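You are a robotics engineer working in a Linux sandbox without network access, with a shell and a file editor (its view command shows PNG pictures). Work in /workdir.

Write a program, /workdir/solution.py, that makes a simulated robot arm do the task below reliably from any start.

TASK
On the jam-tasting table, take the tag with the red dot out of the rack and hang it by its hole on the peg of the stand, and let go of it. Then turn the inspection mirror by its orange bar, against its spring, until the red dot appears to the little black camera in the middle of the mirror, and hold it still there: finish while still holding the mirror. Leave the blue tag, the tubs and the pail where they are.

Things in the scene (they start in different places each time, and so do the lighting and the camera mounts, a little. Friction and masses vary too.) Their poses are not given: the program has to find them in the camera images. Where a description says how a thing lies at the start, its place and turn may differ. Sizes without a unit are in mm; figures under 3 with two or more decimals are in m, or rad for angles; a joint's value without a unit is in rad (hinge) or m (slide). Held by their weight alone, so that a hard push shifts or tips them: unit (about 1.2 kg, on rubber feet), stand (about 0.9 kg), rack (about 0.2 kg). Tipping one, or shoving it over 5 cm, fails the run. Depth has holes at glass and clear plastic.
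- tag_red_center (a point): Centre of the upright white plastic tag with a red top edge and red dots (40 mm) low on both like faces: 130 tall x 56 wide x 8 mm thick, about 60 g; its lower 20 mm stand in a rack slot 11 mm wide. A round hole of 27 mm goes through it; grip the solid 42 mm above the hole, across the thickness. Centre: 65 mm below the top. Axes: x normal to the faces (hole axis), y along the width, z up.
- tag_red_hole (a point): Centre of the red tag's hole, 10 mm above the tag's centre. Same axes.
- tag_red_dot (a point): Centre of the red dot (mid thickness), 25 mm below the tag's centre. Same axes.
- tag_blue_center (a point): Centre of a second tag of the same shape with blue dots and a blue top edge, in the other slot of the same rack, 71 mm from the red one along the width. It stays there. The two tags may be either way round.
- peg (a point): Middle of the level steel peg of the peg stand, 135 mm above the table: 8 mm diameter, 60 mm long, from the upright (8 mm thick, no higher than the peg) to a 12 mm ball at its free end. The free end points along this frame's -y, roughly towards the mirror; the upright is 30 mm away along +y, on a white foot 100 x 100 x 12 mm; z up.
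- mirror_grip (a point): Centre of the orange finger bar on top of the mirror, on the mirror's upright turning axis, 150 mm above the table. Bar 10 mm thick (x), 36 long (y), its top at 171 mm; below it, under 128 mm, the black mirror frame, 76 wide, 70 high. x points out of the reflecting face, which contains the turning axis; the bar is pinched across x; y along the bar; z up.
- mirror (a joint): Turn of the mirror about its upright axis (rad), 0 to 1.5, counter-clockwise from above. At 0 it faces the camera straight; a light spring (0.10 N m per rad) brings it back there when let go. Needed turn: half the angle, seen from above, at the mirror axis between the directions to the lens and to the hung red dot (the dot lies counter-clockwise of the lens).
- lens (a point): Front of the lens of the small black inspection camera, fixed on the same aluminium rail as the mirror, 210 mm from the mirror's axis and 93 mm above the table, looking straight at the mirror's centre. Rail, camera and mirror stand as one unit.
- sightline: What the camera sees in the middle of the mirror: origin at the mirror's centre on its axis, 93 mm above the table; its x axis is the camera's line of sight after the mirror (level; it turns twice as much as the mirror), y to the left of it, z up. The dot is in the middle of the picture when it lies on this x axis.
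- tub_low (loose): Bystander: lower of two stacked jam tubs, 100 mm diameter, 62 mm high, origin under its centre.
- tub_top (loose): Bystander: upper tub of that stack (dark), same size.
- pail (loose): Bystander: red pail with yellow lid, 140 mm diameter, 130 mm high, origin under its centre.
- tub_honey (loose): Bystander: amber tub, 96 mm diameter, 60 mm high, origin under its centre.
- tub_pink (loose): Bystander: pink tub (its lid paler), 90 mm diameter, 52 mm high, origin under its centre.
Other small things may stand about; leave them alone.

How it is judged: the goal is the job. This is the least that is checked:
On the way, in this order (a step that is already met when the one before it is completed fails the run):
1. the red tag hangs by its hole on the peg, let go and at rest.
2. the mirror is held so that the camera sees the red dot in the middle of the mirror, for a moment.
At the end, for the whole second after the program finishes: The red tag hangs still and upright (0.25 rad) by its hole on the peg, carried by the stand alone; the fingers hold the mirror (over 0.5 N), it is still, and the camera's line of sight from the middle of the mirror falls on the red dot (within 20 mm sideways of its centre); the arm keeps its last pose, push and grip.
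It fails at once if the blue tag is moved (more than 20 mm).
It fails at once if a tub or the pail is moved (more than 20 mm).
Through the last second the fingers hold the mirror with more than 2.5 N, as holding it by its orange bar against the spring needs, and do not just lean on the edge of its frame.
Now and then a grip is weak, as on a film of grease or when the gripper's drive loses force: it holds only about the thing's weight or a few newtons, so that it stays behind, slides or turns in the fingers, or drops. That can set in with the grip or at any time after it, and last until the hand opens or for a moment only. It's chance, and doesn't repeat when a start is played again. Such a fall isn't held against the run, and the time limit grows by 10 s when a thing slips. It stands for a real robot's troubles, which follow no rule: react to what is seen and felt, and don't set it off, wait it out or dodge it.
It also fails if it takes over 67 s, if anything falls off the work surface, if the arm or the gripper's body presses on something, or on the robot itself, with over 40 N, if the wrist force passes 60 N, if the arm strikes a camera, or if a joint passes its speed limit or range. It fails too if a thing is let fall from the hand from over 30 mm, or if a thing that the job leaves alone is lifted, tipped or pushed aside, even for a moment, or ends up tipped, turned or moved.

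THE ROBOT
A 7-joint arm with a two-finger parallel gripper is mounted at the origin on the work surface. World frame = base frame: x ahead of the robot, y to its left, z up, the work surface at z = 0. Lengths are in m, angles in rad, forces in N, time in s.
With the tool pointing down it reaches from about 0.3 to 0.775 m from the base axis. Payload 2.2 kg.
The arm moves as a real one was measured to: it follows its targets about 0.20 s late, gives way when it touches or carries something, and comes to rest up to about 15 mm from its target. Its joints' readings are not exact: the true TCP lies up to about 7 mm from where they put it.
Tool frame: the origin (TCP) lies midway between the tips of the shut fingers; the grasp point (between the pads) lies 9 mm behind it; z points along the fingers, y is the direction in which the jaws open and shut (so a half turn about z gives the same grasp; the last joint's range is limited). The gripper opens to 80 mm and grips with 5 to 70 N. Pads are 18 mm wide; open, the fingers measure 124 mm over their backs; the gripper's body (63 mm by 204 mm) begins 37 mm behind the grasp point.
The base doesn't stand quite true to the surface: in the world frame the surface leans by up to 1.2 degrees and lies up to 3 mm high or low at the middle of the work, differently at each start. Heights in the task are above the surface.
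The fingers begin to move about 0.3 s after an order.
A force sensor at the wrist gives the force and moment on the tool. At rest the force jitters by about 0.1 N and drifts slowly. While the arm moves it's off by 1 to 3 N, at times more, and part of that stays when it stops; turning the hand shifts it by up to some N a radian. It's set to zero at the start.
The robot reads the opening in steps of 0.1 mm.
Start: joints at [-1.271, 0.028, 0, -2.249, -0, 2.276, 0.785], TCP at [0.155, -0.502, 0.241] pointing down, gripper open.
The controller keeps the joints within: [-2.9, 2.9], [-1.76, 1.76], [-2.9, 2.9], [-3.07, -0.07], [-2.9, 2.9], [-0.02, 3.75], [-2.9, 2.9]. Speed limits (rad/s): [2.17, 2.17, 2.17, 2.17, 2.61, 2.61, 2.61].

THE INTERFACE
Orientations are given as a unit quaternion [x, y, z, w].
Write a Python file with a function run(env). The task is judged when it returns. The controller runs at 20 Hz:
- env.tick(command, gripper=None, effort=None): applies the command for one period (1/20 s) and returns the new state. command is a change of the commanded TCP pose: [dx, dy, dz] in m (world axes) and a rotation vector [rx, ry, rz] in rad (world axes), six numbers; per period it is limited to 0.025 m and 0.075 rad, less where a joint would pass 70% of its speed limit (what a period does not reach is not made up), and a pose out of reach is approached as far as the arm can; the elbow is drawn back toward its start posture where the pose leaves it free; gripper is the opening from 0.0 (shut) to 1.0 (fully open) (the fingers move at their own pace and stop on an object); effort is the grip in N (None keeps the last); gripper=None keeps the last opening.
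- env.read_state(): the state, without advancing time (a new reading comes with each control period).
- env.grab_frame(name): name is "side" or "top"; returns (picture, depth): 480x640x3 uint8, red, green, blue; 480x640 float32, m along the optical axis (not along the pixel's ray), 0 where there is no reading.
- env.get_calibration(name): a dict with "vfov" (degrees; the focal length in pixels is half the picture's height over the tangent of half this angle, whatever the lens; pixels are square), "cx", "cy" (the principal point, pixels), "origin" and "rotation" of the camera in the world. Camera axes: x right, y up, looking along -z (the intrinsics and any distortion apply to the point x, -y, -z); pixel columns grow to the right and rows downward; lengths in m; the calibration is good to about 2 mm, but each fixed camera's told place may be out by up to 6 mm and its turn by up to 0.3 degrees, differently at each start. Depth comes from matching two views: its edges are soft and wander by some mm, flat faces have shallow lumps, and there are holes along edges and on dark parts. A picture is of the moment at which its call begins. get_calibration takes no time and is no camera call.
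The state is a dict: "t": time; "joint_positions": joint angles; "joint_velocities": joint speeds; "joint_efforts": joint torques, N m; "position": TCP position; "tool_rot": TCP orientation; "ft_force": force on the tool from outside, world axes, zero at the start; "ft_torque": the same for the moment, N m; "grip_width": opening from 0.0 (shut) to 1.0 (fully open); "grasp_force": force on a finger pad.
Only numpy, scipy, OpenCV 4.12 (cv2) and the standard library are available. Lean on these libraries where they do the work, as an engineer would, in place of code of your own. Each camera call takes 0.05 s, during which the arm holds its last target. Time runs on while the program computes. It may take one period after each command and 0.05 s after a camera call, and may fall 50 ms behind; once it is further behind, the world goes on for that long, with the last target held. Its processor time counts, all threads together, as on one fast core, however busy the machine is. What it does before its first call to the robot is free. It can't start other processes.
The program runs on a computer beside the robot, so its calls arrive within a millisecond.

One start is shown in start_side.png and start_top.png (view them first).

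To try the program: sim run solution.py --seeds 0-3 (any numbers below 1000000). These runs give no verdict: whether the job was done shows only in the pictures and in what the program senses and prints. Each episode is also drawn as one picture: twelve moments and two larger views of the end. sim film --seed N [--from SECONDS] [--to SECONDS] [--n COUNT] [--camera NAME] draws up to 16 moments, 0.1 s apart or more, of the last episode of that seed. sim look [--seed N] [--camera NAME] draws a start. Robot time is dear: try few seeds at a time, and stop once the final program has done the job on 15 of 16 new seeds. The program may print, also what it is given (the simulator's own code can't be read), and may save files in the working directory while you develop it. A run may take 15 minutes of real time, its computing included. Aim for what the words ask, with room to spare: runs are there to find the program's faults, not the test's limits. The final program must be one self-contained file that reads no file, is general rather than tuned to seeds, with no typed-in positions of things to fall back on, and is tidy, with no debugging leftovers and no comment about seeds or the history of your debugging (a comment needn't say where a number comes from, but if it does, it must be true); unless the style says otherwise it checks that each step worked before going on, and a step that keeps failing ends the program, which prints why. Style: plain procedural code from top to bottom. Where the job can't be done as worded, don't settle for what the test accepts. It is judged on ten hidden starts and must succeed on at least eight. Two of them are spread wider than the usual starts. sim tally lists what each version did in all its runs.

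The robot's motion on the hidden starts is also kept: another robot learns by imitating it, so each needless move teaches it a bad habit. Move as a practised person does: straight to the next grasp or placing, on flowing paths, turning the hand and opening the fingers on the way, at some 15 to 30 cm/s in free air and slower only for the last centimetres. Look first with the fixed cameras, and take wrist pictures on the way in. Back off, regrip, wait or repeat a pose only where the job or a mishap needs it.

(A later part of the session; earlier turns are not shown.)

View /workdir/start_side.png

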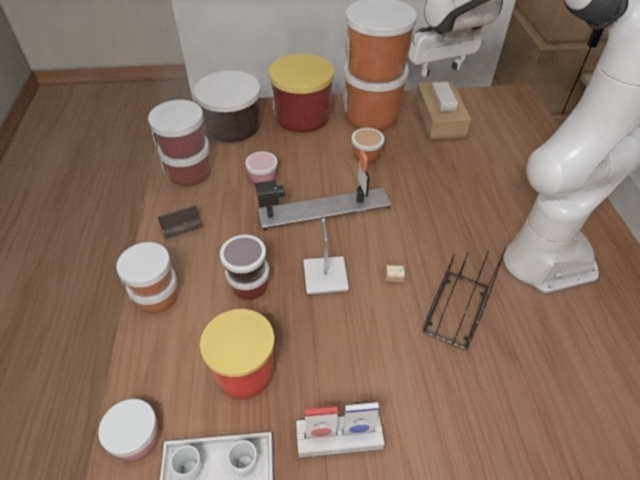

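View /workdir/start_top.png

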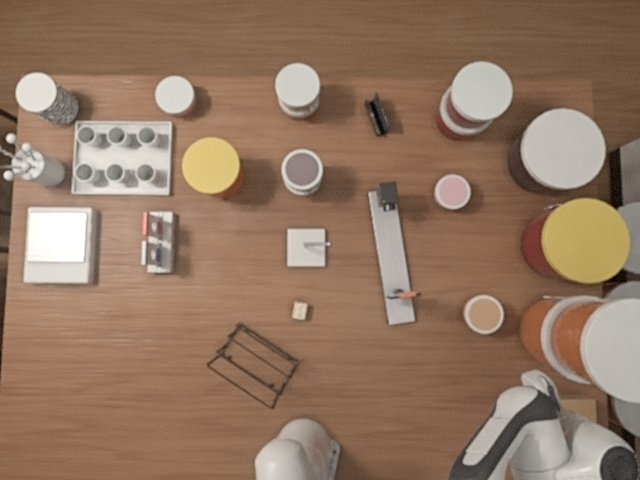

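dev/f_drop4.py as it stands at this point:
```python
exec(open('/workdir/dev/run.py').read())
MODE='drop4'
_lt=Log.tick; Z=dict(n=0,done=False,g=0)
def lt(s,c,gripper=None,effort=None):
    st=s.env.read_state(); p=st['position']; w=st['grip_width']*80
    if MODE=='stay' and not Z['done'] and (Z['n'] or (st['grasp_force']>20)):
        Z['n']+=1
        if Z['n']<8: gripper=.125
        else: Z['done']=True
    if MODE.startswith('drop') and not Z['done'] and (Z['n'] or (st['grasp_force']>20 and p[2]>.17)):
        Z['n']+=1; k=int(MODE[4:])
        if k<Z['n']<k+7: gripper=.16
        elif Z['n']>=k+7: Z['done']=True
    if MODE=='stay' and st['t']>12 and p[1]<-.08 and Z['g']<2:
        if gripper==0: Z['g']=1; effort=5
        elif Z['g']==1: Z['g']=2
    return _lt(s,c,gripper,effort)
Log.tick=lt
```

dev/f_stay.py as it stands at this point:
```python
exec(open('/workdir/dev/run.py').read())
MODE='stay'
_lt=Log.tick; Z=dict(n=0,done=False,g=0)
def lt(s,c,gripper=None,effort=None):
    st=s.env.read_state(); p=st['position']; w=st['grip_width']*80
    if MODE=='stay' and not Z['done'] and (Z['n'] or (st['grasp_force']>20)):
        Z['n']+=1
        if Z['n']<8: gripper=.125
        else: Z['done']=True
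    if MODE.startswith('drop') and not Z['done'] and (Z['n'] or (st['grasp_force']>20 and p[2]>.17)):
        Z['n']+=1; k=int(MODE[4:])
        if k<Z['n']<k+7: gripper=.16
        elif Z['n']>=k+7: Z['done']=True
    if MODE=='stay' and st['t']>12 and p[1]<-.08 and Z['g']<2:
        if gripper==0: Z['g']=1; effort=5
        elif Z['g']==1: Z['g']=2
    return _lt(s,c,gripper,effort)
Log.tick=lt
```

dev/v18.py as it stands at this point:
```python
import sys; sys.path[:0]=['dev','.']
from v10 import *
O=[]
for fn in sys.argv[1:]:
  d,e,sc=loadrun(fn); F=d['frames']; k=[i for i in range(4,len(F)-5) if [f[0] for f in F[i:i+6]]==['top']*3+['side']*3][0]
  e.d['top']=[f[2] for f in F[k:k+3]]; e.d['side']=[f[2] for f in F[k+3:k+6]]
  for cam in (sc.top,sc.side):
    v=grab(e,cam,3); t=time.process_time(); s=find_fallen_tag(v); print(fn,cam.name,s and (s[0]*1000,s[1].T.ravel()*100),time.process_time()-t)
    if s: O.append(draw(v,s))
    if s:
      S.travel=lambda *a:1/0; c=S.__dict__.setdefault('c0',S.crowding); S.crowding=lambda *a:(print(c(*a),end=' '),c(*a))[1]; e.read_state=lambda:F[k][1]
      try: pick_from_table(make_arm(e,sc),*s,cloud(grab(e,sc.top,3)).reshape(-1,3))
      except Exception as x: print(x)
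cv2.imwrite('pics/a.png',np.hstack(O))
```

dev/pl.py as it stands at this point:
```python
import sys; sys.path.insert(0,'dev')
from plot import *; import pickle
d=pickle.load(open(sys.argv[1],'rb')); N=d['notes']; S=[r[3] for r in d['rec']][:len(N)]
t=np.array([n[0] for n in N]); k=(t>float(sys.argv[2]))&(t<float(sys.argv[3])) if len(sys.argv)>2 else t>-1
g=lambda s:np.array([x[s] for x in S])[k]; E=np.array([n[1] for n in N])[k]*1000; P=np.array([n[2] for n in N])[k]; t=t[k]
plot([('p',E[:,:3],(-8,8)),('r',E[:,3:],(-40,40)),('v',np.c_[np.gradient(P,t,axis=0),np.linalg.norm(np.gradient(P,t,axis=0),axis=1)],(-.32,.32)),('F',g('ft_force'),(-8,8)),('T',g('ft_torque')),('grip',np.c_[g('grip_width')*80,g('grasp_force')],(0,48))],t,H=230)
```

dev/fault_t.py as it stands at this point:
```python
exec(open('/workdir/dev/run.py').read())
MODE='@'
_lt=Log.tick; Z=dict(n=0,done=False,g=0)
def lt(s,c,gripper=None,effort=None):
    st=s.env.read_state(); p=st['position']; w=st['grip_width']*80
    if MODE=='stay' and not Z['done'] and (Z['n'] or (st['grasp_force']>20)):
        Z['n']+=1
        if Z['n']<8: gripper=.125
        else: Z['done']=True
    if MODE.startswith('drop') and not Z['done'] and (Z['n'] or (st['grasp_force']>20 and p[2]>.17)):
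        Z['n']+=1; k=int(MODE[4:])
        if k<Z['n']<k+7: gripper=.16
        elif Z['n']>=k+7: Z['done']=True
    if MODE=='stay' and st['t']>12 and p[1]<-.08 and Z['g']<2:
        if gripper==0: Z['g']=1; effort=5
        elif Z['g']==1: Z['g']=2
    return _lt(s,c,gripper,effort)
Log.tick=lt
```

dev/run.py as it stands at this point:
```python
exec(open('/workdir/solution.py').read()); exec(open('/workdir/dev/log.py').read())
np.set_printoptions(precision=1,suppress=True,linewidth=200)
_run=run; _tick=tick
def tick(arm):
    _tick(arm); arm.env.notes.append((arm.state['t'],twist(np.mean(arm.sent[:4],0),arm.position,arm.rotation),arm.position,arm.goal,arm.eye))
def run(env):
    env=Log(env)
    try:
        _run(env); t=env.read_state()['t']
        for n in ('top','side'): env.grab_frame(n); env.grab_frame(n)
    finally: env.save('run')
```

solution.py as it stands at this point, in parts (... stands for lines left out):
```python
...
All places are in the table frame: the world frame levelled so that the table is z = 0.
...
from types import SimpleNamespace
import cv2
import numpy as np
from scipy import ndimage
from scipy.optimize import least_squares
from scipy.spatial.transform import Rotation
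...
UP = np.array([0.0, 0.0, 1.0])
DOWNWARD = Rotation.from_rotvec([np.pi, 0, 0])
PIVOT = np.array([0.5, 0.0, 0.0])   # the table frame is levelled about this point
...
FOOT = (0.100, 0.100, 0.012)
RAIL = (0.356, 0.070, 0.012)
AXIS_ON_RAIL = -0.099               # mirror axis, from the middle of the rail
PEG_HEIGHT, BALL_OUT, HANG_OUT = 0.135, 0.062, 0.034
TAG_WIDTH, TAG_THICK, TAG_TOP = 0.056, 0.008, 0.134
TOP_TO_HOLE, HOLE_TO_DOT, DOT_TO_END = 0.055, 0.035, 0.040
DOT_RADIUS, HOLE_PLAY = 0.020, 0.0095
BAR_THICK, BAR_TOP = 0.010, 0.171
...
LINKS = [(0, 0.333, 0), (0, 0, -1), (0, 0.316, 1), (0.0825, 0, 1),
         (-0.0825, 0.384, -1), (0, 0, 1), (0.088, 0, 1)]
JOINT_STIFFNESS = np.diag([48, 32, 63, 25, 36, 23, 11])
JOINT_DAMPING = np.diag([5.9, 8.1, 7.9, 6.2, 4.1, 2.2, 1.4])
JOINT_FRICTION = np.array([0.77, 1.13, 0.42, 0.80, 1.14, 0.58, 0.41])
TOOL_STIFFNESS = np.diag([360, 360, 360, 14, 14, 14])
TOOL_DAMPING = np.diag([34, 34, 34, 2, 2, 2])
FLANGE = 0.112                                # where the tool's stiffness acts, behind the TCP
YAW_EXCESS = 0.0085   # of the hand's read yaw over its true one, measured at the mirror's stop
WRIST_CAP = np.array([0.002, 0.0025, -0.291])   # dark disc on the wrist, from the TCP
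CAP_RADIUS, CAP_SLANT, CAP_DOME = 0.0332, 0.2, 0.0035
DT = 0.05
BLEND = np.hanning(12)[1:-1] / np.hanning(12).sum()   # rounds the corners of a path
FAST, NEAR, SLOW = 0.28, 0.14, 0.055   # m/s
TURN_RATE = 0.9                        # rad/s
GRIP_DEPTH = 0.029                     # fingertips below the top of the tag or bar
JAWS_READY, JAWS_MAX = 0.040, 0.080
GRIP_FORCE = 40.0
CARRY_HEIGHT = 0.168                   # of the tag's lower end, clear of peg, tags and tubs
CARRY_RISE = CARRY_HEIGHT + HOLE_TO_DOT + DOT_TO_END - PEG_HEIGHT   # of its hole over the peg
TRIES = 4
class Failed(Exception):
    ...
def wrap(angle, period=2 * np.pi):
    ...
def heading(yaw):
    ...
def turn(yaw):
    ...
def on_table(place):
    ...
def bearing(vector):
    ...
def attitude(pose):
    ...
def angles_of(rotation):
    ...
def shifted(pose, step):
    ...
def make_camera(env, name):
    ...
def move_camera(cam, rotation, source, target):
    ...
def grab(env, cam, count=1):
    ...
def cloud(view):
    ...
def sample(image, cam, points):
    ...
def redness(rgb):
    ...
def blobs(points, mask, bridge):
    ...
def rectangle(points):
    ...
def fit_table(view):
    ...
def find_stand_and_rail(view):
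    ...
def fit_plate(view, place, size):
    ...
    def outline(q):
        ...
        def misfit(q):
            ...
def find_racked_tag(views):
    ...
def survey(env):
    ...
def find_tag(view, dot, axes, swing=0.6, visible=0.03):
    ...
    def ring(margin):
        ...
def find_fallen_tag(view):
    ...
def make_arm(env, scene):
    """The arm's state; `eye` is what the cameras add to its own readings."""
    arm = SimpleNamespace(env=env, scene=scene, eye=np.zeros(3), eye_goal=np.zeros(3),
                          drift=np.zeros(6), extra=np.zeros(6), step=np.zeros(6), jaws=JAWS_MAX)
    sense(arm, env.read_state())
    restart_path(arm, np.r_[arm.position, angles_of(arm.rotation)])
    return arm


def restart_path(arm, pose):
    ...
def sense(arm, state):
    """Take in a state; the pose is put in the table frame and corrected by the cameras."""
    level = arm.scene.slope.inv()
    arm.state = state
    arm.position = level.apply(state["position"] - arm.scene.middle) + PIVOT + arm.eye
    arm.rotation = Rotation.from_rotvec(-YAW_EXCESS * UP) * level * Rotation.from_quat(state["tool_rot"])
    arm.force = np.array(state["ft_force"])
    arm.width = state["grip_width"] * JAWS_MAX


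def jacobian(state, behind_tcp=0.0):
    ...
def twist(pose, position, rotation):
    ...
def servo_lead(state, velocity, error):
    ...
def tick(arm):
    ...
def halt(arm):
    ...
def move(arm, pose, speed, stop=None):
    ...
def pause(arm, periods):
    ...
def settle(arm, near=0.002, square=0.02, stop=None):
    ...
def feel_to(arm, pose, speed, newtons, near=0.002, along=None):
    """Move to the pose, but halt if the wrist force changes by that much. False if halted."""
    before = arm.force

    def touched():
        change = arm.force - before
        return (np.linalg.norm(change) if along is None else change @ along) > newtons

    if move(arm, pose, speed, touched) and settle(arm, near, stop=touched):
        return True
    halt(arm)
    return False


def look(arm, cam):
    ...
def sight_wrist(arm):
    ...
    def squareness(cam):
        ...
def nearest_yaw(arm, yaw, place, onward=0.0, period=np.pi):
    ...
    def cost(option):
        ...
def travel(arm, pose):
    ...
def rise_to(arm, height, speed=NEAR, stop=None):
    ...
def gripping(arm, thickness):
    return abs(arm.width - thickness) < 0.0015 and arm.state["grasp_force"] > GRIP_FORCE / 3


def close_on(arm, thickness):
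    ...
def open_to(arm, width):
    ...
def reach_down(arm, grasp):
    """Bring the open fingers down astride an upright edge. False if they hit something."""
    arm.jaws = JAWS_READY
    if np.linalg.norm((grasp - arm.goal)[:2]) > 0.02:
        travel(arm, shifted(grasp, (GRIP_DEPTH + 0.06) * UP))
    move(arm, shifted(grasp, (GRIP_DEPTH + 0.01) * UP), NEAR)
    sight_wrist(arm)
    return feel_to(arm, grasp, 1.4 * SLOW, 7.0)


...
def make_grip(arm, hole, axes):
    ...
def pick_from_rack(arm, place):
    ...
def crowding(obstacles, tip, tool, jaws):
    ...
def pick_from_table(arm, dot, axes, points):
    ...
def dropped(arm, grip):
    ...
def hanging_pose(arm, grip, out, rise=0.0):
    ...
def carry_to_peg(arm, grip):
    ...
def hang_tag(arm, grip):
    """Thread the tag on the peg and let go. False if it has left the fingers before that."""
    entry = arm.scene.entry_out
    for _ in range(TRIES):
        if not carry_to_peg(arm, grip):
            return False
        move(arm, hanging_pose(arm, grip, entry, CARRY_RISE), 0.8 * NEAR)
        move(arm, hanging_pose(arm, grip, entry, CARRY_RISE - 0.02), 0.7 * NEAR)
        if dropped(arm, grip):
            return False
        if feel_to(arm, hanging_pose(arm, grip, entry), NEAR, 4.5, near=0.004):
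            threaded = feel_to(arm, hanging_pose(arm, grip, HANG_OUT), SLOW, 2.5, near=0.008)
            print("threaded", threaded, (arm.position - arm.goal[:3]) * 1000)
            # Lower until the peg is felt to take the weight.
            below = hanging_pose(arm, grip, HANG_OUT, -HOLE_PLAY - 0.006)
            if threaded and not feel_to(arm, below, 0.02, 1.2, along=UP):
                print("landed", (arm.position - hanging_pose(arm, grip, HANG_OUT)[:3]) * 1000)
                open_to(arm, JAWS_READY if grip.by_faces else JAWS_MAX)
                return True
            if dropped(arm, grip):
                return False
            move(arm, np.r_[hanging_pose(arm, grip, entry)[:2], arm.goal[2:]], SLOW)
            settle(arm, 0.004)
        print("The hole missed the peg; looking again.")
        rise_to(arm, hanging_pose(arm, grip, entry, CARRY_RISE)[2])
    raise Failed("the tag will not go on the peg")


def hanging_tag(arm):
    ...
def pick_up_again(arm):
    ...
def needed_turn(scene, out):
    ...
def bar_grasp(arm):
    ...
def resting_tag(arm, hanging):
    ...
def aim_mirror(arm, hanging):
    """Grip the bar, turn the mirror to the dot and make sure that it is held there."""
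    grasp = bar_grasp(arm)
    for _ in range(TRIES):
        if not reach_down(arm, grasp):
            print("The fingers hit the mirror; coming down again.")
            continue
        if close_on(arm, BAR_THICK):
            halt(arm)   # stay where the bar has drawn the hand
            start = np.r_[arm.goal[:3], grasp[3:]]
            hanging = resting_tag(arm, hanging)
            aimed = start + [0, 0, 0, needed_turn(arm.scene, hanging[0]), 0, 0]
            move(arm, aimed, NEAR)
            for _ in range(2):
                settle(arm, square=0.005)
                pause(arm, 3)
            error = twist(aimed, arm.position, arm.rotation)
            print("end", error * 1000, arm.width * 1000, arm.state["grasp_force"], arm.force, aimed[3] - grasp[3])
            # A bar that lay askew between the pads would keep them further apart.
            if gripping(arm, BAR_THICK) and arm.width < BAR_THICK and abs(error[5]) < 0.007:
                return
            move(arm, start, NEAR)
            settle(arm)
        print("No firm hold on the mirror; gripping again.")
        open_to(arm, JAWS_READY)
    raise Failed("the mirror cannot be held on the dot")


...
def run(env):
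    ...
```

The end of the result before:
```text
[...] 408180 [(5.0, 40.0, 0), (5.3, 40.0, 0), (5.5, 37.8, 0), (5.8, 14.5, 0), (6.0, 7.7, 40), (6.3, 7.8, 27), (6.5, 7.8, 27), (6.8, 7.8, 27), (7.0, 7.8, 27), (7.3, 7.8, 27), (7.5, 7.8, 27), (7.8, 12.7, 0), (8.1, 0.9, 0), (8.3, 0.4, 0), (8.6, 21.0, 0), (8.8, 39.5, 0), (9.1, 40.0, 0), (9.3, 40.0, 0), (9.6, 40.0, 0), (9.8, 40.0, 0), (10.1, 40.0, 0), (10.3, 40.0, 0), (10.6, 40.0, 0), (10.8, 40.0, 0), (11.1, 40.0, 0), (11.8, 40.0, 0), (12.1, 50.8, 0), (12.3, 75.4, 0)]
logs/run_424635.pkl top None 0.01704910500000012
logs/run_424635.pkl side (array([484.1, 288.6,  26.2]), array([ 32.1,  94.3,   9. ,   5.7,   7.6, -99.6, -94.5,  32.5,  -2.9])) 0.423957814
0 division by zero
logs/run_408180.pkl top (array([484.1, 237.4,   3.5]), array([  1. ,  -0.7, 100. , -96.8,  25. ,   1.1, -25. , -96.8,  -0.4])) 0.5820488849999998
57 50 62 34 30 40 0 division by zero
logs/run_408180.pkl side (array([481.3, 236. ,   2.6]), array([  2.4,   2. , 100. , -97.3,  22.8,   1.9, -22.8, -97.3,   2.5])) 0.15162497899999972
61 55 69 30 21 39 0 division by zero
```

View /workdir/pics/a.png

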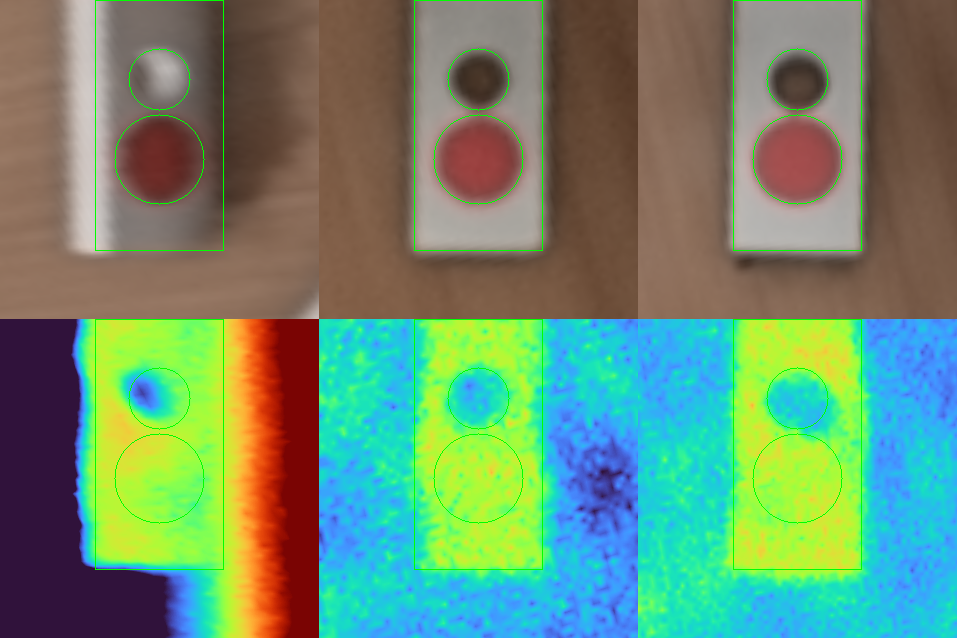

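```bash
cd /workdir; python3 - <<'E'
s=open('/workdir/solution.py').read()
s=s.replace('''    arm.force = np.array(state["ft_force"])
''','''    arm.forces = arm.forces[-3:] + [np.array(state["ft_force"])]
''').replace("step=np.zeros(6), jaws=JAWS_MAX)","step=np.zeros(6),\n                          forces=[], jaws=JAWS_MAX)")
s=s.replace('''    """Move to the pose, but halt if the wrist force changes by that much. False if halted."""
    before = arm.force

    def touched():
        change = arm.force - before
        return (np.linalg.norm(change) if along is None else change @ along) > newtons
''','''    """Move to the pose; False if halted by a force of that size, or by shut jaws being prised."""
    before, width = np.mean(arm.forces, axis=0), arm.width

    def touched():
        change = arm.forces[-1] - before
        prised = arm.jaws == 0 and arm.width > width + 0.0015
        return prised or (np.linalg.norm(change) if along is None else change @ along) > newtons
''').replace("arm.force, aimed","arm.forces[-1], aimed")
s=s.replace("feel_to(arm, grasp, 1.4 * SLOW, 7.0)","feel_to(arm, grasp, 1.4 * SLOW, 7.0, near=0.005)")
a=s.index("        if feel_to(arm, hanging_pose(arm, grip, entry)"); b=s.index('        print("The hole missed')
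s=s[:a]+'''        facing, threaded = hanging_pose(arm, grip, entry), hanging_pose(arm, grip, HANG_OUT)
        if feel_to(arm, facing, NEAR, 4.5, near=0.004):
            if feel_to(arm, threaded, SLOW, 2.5, near=0.008):
                # Lower the tag until the peg is felt to take its weight.
                if not feel_to(arm, shifted(threaded, -(HOLE_PLAY + 0.007) * UP), 0.02, 1.0, along=UP):
                    print("landed", (arm.position - threaded[:3]) * 1000)
                    open_to(arm, JAWS_READY if grip.by_faces else JAWS_MAX)
                    return True
                move(arm, threaded, SLOW)
            if dropped(arm, grip):
                return False
            move(arm, facing, SLOW)
            settle(arm, 0.004)
'''+s[b:]
open('/workdir/solution.py','w').write(s)
s=open('dev/run.py').read()
s=s.replace("t=env.read_state()['t']","s0=env.read_state(); [env.tick(np.zeros(6)) for _ in range(20)]; s1=env.read_state(); print('after',(s1['position']-s0['position'])*1000,(Rotation.from_quat(s1['tool_rot'])*Rotation.from_quat(s0['tool_rot']).inv()).as_rotvec()*1000,s1['grasp_force'])")
open('dev/run.py','w').write(s)
E
cat >> dev/fault_t.py <<'E'
if MODE=='miss':
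    _cp=carry_to_peg
    def carry_to_peg(arm,grip):
        r=_cp(arm,grip)
        if not Z['done']: grip.hole=grip.hole+[0,0,-.012]; Z['done']=True
        return r
    _mv=move
    def move(arm,pose,*a):
        if arm.width<.011 and arm.width>.009 and pose[3]-arm.goal[3]>.2 and not Z['g']: Z['g']=1
        return _mv(arm,pose,*a)
    def lt2(s,c,gripper=None,effort=None):
        if Z['g']==1:
            if gripper==0: effort=5
            else: Z['g']=2
        return _lt(s,c,gripper,effort)
    Log.tick=lt2
E
for m in stay drop4 drop8 miss; do sed "s/@/$m/" dev/fault_t.py > dev/f_$m.py; done; sim run dev/f_miss.py --seeds 6;  sim run dev/f_drop4.py --seeds 14; sim run dev/f_stay.py --seeds 11;  sim run dev/f_drop8.py --seeds 0; sim tally | tail -5
```

```text
seed 6: ran (28.75 s)
  peaks (forces smoothed over 0.04 s; joint_speed as a share of its limit): {'wrist_N': 4.16, 'joint_speed': 0.33}
  printed:
    wrist side [-5.9  1.7  0.2] 33.78317303659417 0.8541666666666666
    hole [ 1.9 -2.8 19.8] roll [    8.9     1.9 -1000. ]
    The hole missed the peg; looking again.
    hole [ 2.5 -4.5 20.1] roll [  28.9    1.9 -999.6]
    landed [-0.4 -0.1 -8.2]
    hung 18.4 82 37.57793897135006 1101 -3.091734786557636 -3.029064486830146
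    wrist top [-3.4  3.3 -1.5] 33.443789976009704 0.8958333333333334
    hung 20.65 88 36.943839008633695 1117 -2.125335720680354 -2.2623097582811007
    end [-0.1 -0.1  0.   3.2  2.5  0.7] 9.902111801242235 4.993003383278847 [ 2.1 -0.5 -2.1] 0.29984614407943067
    No firm hold on the mirror; gripping again.
    wrist top [-3.3  3.3 -1.3] 33.400409164673064 1.0
    hung 25.0 91 37.430059708153664 1151 -3.4196350999130805 -2.3718505647263157
    end [ 0.1 -0.1  0.  -0.5  0.3  3.7] 9.691428571428572 39.948710203170776 [ 3.  -1.4 -2.7] 0.29927878149162
    The tag hangs on the peg and the mirror is held on its dot.
    after [ 0.  0. -0.] [-0.   0.   0.9] 39.94780898094177
    /workdir/logs/run_460238.pkl
seed 6 drawn, picture: /workdir/pics/film_51_6.png
1 run
seed 14: ran (20.1 s)
  peaks (forces smoothed over 0.04 s; joint_speed as a share of its limit): {'wrist_N': 7.6, 'joint_speed': 0.61}
  printed:
    wrist top [-4.5  2.7 -1.6] 33.302868265672316 0.9583333333333334
    hole [ 1.4 -5.7 21. ] roll [  40.9    1.8 -999.2]
    landed [-0.1 -0.2 -8.3]
    hung 14.25 90 38.520653478959886 933 -2.6580921757770235 -3.9035369774919535
    wrist top [-0.   4.9 -0.9] 33.187277898288926 1.0
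    hung 16.2 85 39.60576445361909 872 -2.8142201834861993 -4.540137614678891
    end [ 1.1  0.7  0.1 -0.2 -0.6  0.5] 9.691428571428572 40.08149206638336 [-5.1  1.6  4.3] 0.5149916871865554
    The tag hangs on the peg and the mirror is held on its dot.
    after [-0. -0.  0.] [ 2.  -1.4 -0.8] 40.129737854003906
    /workdir/logs/run_424635.pkl
seed 14 drawn, picture: /workdir/pics/film_52_14.png
1 run
seed 11: ran (26.7 s)
  peaks (forces smoothed over 0.04 s; joint_speed as a share of its limit): {'wrist_N': 7.73, 'joint_speed': 0.47}
  printed:
    wrist top [-3.4 -1.2  2.5] 33.205979337658505 1.0
    The tag stayed in its slot; gripping again.
    wrist top [-3.4  0.2  2.3] 33.45297773259495 1.0
    hole [ 0.5 -2.8 24.8] roll [    9.2    -0.  -1000. ]
    landed [  0.2  -0.6 -10.3]
    hung 17.15 98 38.034772018791045 749 1.3524699599466388 -5.185580774365814
    wrist top [-1.3  3.   1.7] 33.31366799496701 0.9375
    No firm hold on the mirror; gripping again.
    wrist top [-1.4  2.8  1.5] 33.1760618574282 0.875
    hung 22.0 97 38.189655464189286 737 1.7489823609227024 -5.278154681139749
    end [ 0.6  0.3  0.1 -1.   0.1  3.3] 9.691428571428572 40.02714157104492 [-6.5  5.   4.7] 0.924483273601115
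    The tag hangs on the peg and the mirror is held on its dot.
    after [ 0. -0.  0.] [ 0. -0. -0.] 40.026957392692566
    /workdir/logs/run_402195.pkl
seed 11 drawn, picture: /workdir/pics/film_53_11.png
1 run
seed 0: ran (20.5 s)
  peaks (forces smoothed over 0.04 s; joint_speed as a share of its limit): {'wrist_N': 7.86, 'joint_speed': 0.49}
  printed:
    wrist side [ 0.  -0.5  0.6] 33.91250649425042 0.8333333333333334
    hole [ 0.7 -3.  22.4] roll [    9.5     2.7 -1000. ]
    landed [-0.3 -0.4 -9.1]
    hung 14.1 92 35.94914780483124 1188 -3.5462962962962585 -2.1885521885521793
    wrist top [ 0.4  4.3 -3.2] 33.0159284247943 1.0
    hung 16.05 100 36.270593929740485 1148 -3.0618466898954315 -2.4721254355400615
    end [ 1.1  0.5  0.1 -0.7 -1.4  4. ] 9.691428571428572 40.13759672641754 [ -6.4 -12.9   3.7] 0.8638495771870898
    The tag hangs on the peg and the mirror is held on its dot.
    after [-0. -0. -0.] [ 0.  0. -0.] 40.13907015323639
    /workdir/logs/run_423074.pkl
seed 0 drawn, picture: /workdir/pics/film_54_0.png
1 run
version 12, dev/f_miss.py: 1 runs, on seeds 6; peak wrist force 4 N, highest fall 0 mm, largest shift of a thing to be left alone 2 mm
version 13, dev/f_drop4.py: 1 runs, on seeds 14; peak wrist force 8 N, highest fall 0 mm, largest shift of a thing to be left alone 4 mm
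version 14, dev/f_stay.py: 1 runs, on seeds 11; peak wrist force 8 N, highest fall 0 mm, largest shift of a thing to be left alone 0 mm
version 15, dev/f_drop8.py: 1 runs, on seeds 0; peak wrist force 8 N, highest fall 0 mm, largest shift of a thing to be left alone 0 mm
The program as it stands hasn't run.
```

```bash
cd /workdir; python3 - <<'E'
import pickle,numpy as np
for f in ('424635','423074'):
  d=pickle.load(open(f'logs/run_{f}.pkl','rb')); print(f,[(round(r[3]['t'],2),r[1],round(r[3]['grip_width']*80,1),round(r[3]['grasp_force'])) for r in d['rec'] if 5.3<r[3]['t']<8][::2])
E
head -20 dev/f_drop4.py
```

```text
424635 [(5.35, 0.0, 14.5, 0), (5.45, 0.0, 7.7, 40), (5.55, 0.0, 7.7, 40), (5.65, 0.0, 7.8, 18), (5.75, 0.0, 7.9, 16), (5.85, 0.0, 7.9, 16), (5.95, 0.0, 7.9, 16), (6.05, 0.0, 7.9, 16), (6.15, 0.0, 7.9, 16), (6.25, 0.0, 7.9, 16), (6.35, 0.0, 7.9, 16), (6.45, 0.0, 7.9, 16), (6.55, 0.0, 7.9, 16), (6.65, 0.0, 7.9, 16), (6.75, 0.0, 7.9, 16), (6.85, 0.0, 7.9, 16), (6.95, 0.0, 7.9, 16), (7.05, 0.0, 7.9, 16), (7.15, 0.0, 7.9, 16), (7.25, 0.0, 7.9, 16), (7.35, 0.0, 7.9, 16), (7.45, 0.0, 7.9, 16), (7.55, 0.0, 7.9, 16), (7.65, 0.0, 7.9, 16), (7.8, 0.0, 7.9, 16), (7.9, 0.0, 7.9, 16)]
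423074 [(5.35, 0.0, 33.8, 0), (5.45, 0.0, 24.3, 0), (5.55, 0.0, 14.5, 0), (5.65, 0.0, 7.7, 40), (5.75, 0.0, 7.7, 40), (5.85, 0.0, 7.9, 16), (5.95, 0.0, 7.9, 13), (6.05, 0.0, 7.9, 13), (6.15, 0.0, 7.9, 13), (6.25, 0.0, 7.9, 13), (6.35, 0.0, 7.9, 13), (6.45, 0.0, 7.9, 13), (6.55, 0.0, 7.9, 13), (6.65, 0.0, 7.9, 13), (6.75, 0.0, 7.9, 13), (6.85, 0.0, 7.9, 13), (6.95, 0.0, 7.9, 13), (7.05, 0.0, 7.9, 13), (7.15, 0.0, 7.9, 13), (7.25, 0.0, 7.9, 13), (7.35, 0.0, 7.9, 13), (7.45, 0.0, 7.9, 13), (7.55, 0.0, 7.9, 13), (7.7, 0.0, 7.9, 13), (7.8, 0.0, 7.9, 13), (7.9, 0.0, 7.9, 13)]
exec(open('/workdir/dev/run.py').read())
MODE='drop4'
_lt=Log.tick; Z=dict(n=0,done=False,g=0)
def lt(s,c,gripper=None,effort=None):
    st=s.env.read_state(); p=st['position']; w=st['grip_width']*80
    if MODE=='stay' and not Z['done'] and (Z['n'] or (st['grasp_force']>20)):
        Z['n']+=1
        if Z['n']<8: gripper=.125
        else: Z['done']=True
    if MODE.startswith('drop') and not Z['done'] and (Z['n'] or (st['grasp_force']>20 and p[2]>.17)):
        Z['n']+=1; k=int(MODE[4:])
        if k<Z['n']<k+7: gripper=.16
        elif Z['n']>=k+7: Z['done']=True
    if MODE=='stay' and st['t']>12 and p[1]<-.08 and Z['g']<2:
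        if gripper==0: Z['g']=1; effort=5
        elif Z['g']==1: Z['g']=2
    return _lt(s,c,gripper,effort)
Log.tick=lt
if MODE=='miss':
    _cp=carry_to_peg
```

```bash
cd /workdir; sed -i 's/> GRIP_FORCE \/ 3/> GRIP_FORCE \/ 4/' solution.py; sed -i "s/st\['grasp_force'\]>20 and p/st['grasp_force']>3 and p/" dev/fault_t.py; for m in drop4 drop8 drop14; do sed "s/@/$m/" dev/fault_t.py > dev/f_$m.py; done; sim run dev/f_drop4.py --seeds 14;  sim run dev/f_drop8.py --seeds 6; sim run dev/f_drop14.py --seeds 2; sim tally | tail -4
```

```text
seed 14: ran (37.48 s, 0.33 s of it while the program computed)
  peaks (forces smoothed over 0.04 s; joint_speed as a share of its limit): {'wrist_N': 6.08, 'joint_speed': 0.7}
  printed:
    wrist top [-4.5  2.7 -1.6] 33.302868265672316 0.9583333333333334
    The tag is not in the hand; looking for it.
    hole [16.3 -6.5 22.9] roll [-801.5   18.7 -597.7]
    landed [-0.2  0.  -8.2]
    hung 28.125 86 37.18574752882062 912 -4.800438596491191 -4.089912280701747
    wrist top [ 0.2  5.5 -0.2] 33.052739699876014 1.0
    hung 30.075 66 37.1194066218824 931 -5.01181525241672 -3.9516648764768996
    end [ 0.9  0.5  0.   1.6 -7.6  0.2] 9.691428571428572 39.99722063541412 [-4.7 -0.5  2.8] 0.5166575237902591
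    The tag hangs on the peg and the mirror is held on its dot.
    after [-0.  0. -0.] [ 0.   0.  -1.2] 39.997403025627136
    /workdir/logs/run_424635.pkl
seed 14 drawn, picture: /workdir/pics/film_55_14.png
1 run
seed 6: ran (13.9 s, 0.35 s of it while the program computed)
  peaks (forces smoothed over 0.04 s; joint_speed as a share of its limit): {'wrist_N': 1.68, 'joint_speed': 0.47}
  printed:
    wrist side [-5.9  1.7  0.2] 33.78317303659417 0.8541666666666666
    The tag is not in the hand; looking for it.
    Gave up: the fallen tag lies where the hand cannot get at it
    after [-0.6 -0.9  0.4] [-9.8  3.1 -0.3] 0.0
    /workdir/logs/run_460238.pkl
seed 6 drawn, picture: /workdir/pics/film_56_6.png
1 run
seed 2: ran (14.11 s, 0.41 s of it while the program computed)
  peaks (forces smoothed over 0.04 s; joint_speed as a share of its limit): {'wrist_N': 1.65, 'joint_speed': 0.61}
  printed:
    wrist top [2.3 2.2 0.2] 33.05203544477482 0.8958333333333334
    hole [-2.8 -1.6 28.6] roll [ -28.3    3.7 -999.6]
    The tag is not in the hand; looking for it.
    Gave up: the fallen tag lies where the hand cannot get at it
    after [-0.5 -0.9  0.2] [-4.2  1.7 -1.3] 0.0
    /workdir/logs/run_412095.pkl
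seed 2 drawn, picture: /workdir/pics/film_57_2.png
1 run
version 16, dev/f_drop4.py: 1 runs, on seeds 14; peak wrist force 6 N, highest fall 146 mm, largest shift of a thing to be left alone 4 mm
version 17, dev/f_drop8.py: 1 runs, on seeds 6; peak wrist force 2 N, highest fall 152 mm, largest shift of a thing to be left alone 2 mm
version 18, dev/f_drop14.py: 1 runs, on seeds 2; peak wrist force 2 N, highest fall 118 mm, largest shift of a thing to be left alone 1 mm
The program as it stands hasn't run.
```

```bash
cd /workdir; python3 - <<'E'
import cv2,numpy as np
cv2.imwrite('pics/b.png',np.vstack([cv2.imread(f'pics/{n}.png')[675:] for n in ('film_56_6','film_57_2')]))
E
python3 dev/v18.py logs/run_460238.pkl logs/run_412095.pkl; python3 dev/pl.py logs/run_424635.pkl 12 36
```

View /workdir/pics/b.png

View /workdir/pics/film_55_14.png

```text
logs/run_460238.pkl top (array([565.1, 225. ,   3.8]), array([  3.9,   2. ,  99.9, -99.4,  -9.8,   4. ,   9.8, -99.5,   1.6])) 0.425727714
1460 1463 1466 1426 1451 1425 1379 1345 1384 the fallen tag lies where the hand cannot get at it
logs/run_460238.pkl side (array([564.4, 224.9,   4.3]), array([  2.7,  -2.3,  99.9, -99.8,  -6.5,   2.5,   6.5, -99.8,  -2.5])) 0.1607422319999996
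1491 1475 1494 1439 1439 1453 1396 1396 1409 the fallen tag lies where the hand cannot get at it
logs/run_412095.pkl top (array([703.1, 245.4,   3. ]), array([  0.2,  -0.7, 100. , -12.3, -99.2,  -0.6,  99.2, -12.3,  -0.2])) 0.48016543400000034
2725 2666 2758 2367 2199 2511 1797 1585 1983 the fallen tag lies where the hand cannot get at it
logs/run_412095.pkl side (array([702.5, 244.2,   3.6]), array([ -0.8,  -3.6,  99.9, -13.3, -99. ,  -3.7,  99.1, -13.3,   0.3])) 0.1543300789999993
2692 2643 2733 2327 2162 2470 1756 1546 1937 the fallen tag lies where the hand cannot get at it
```

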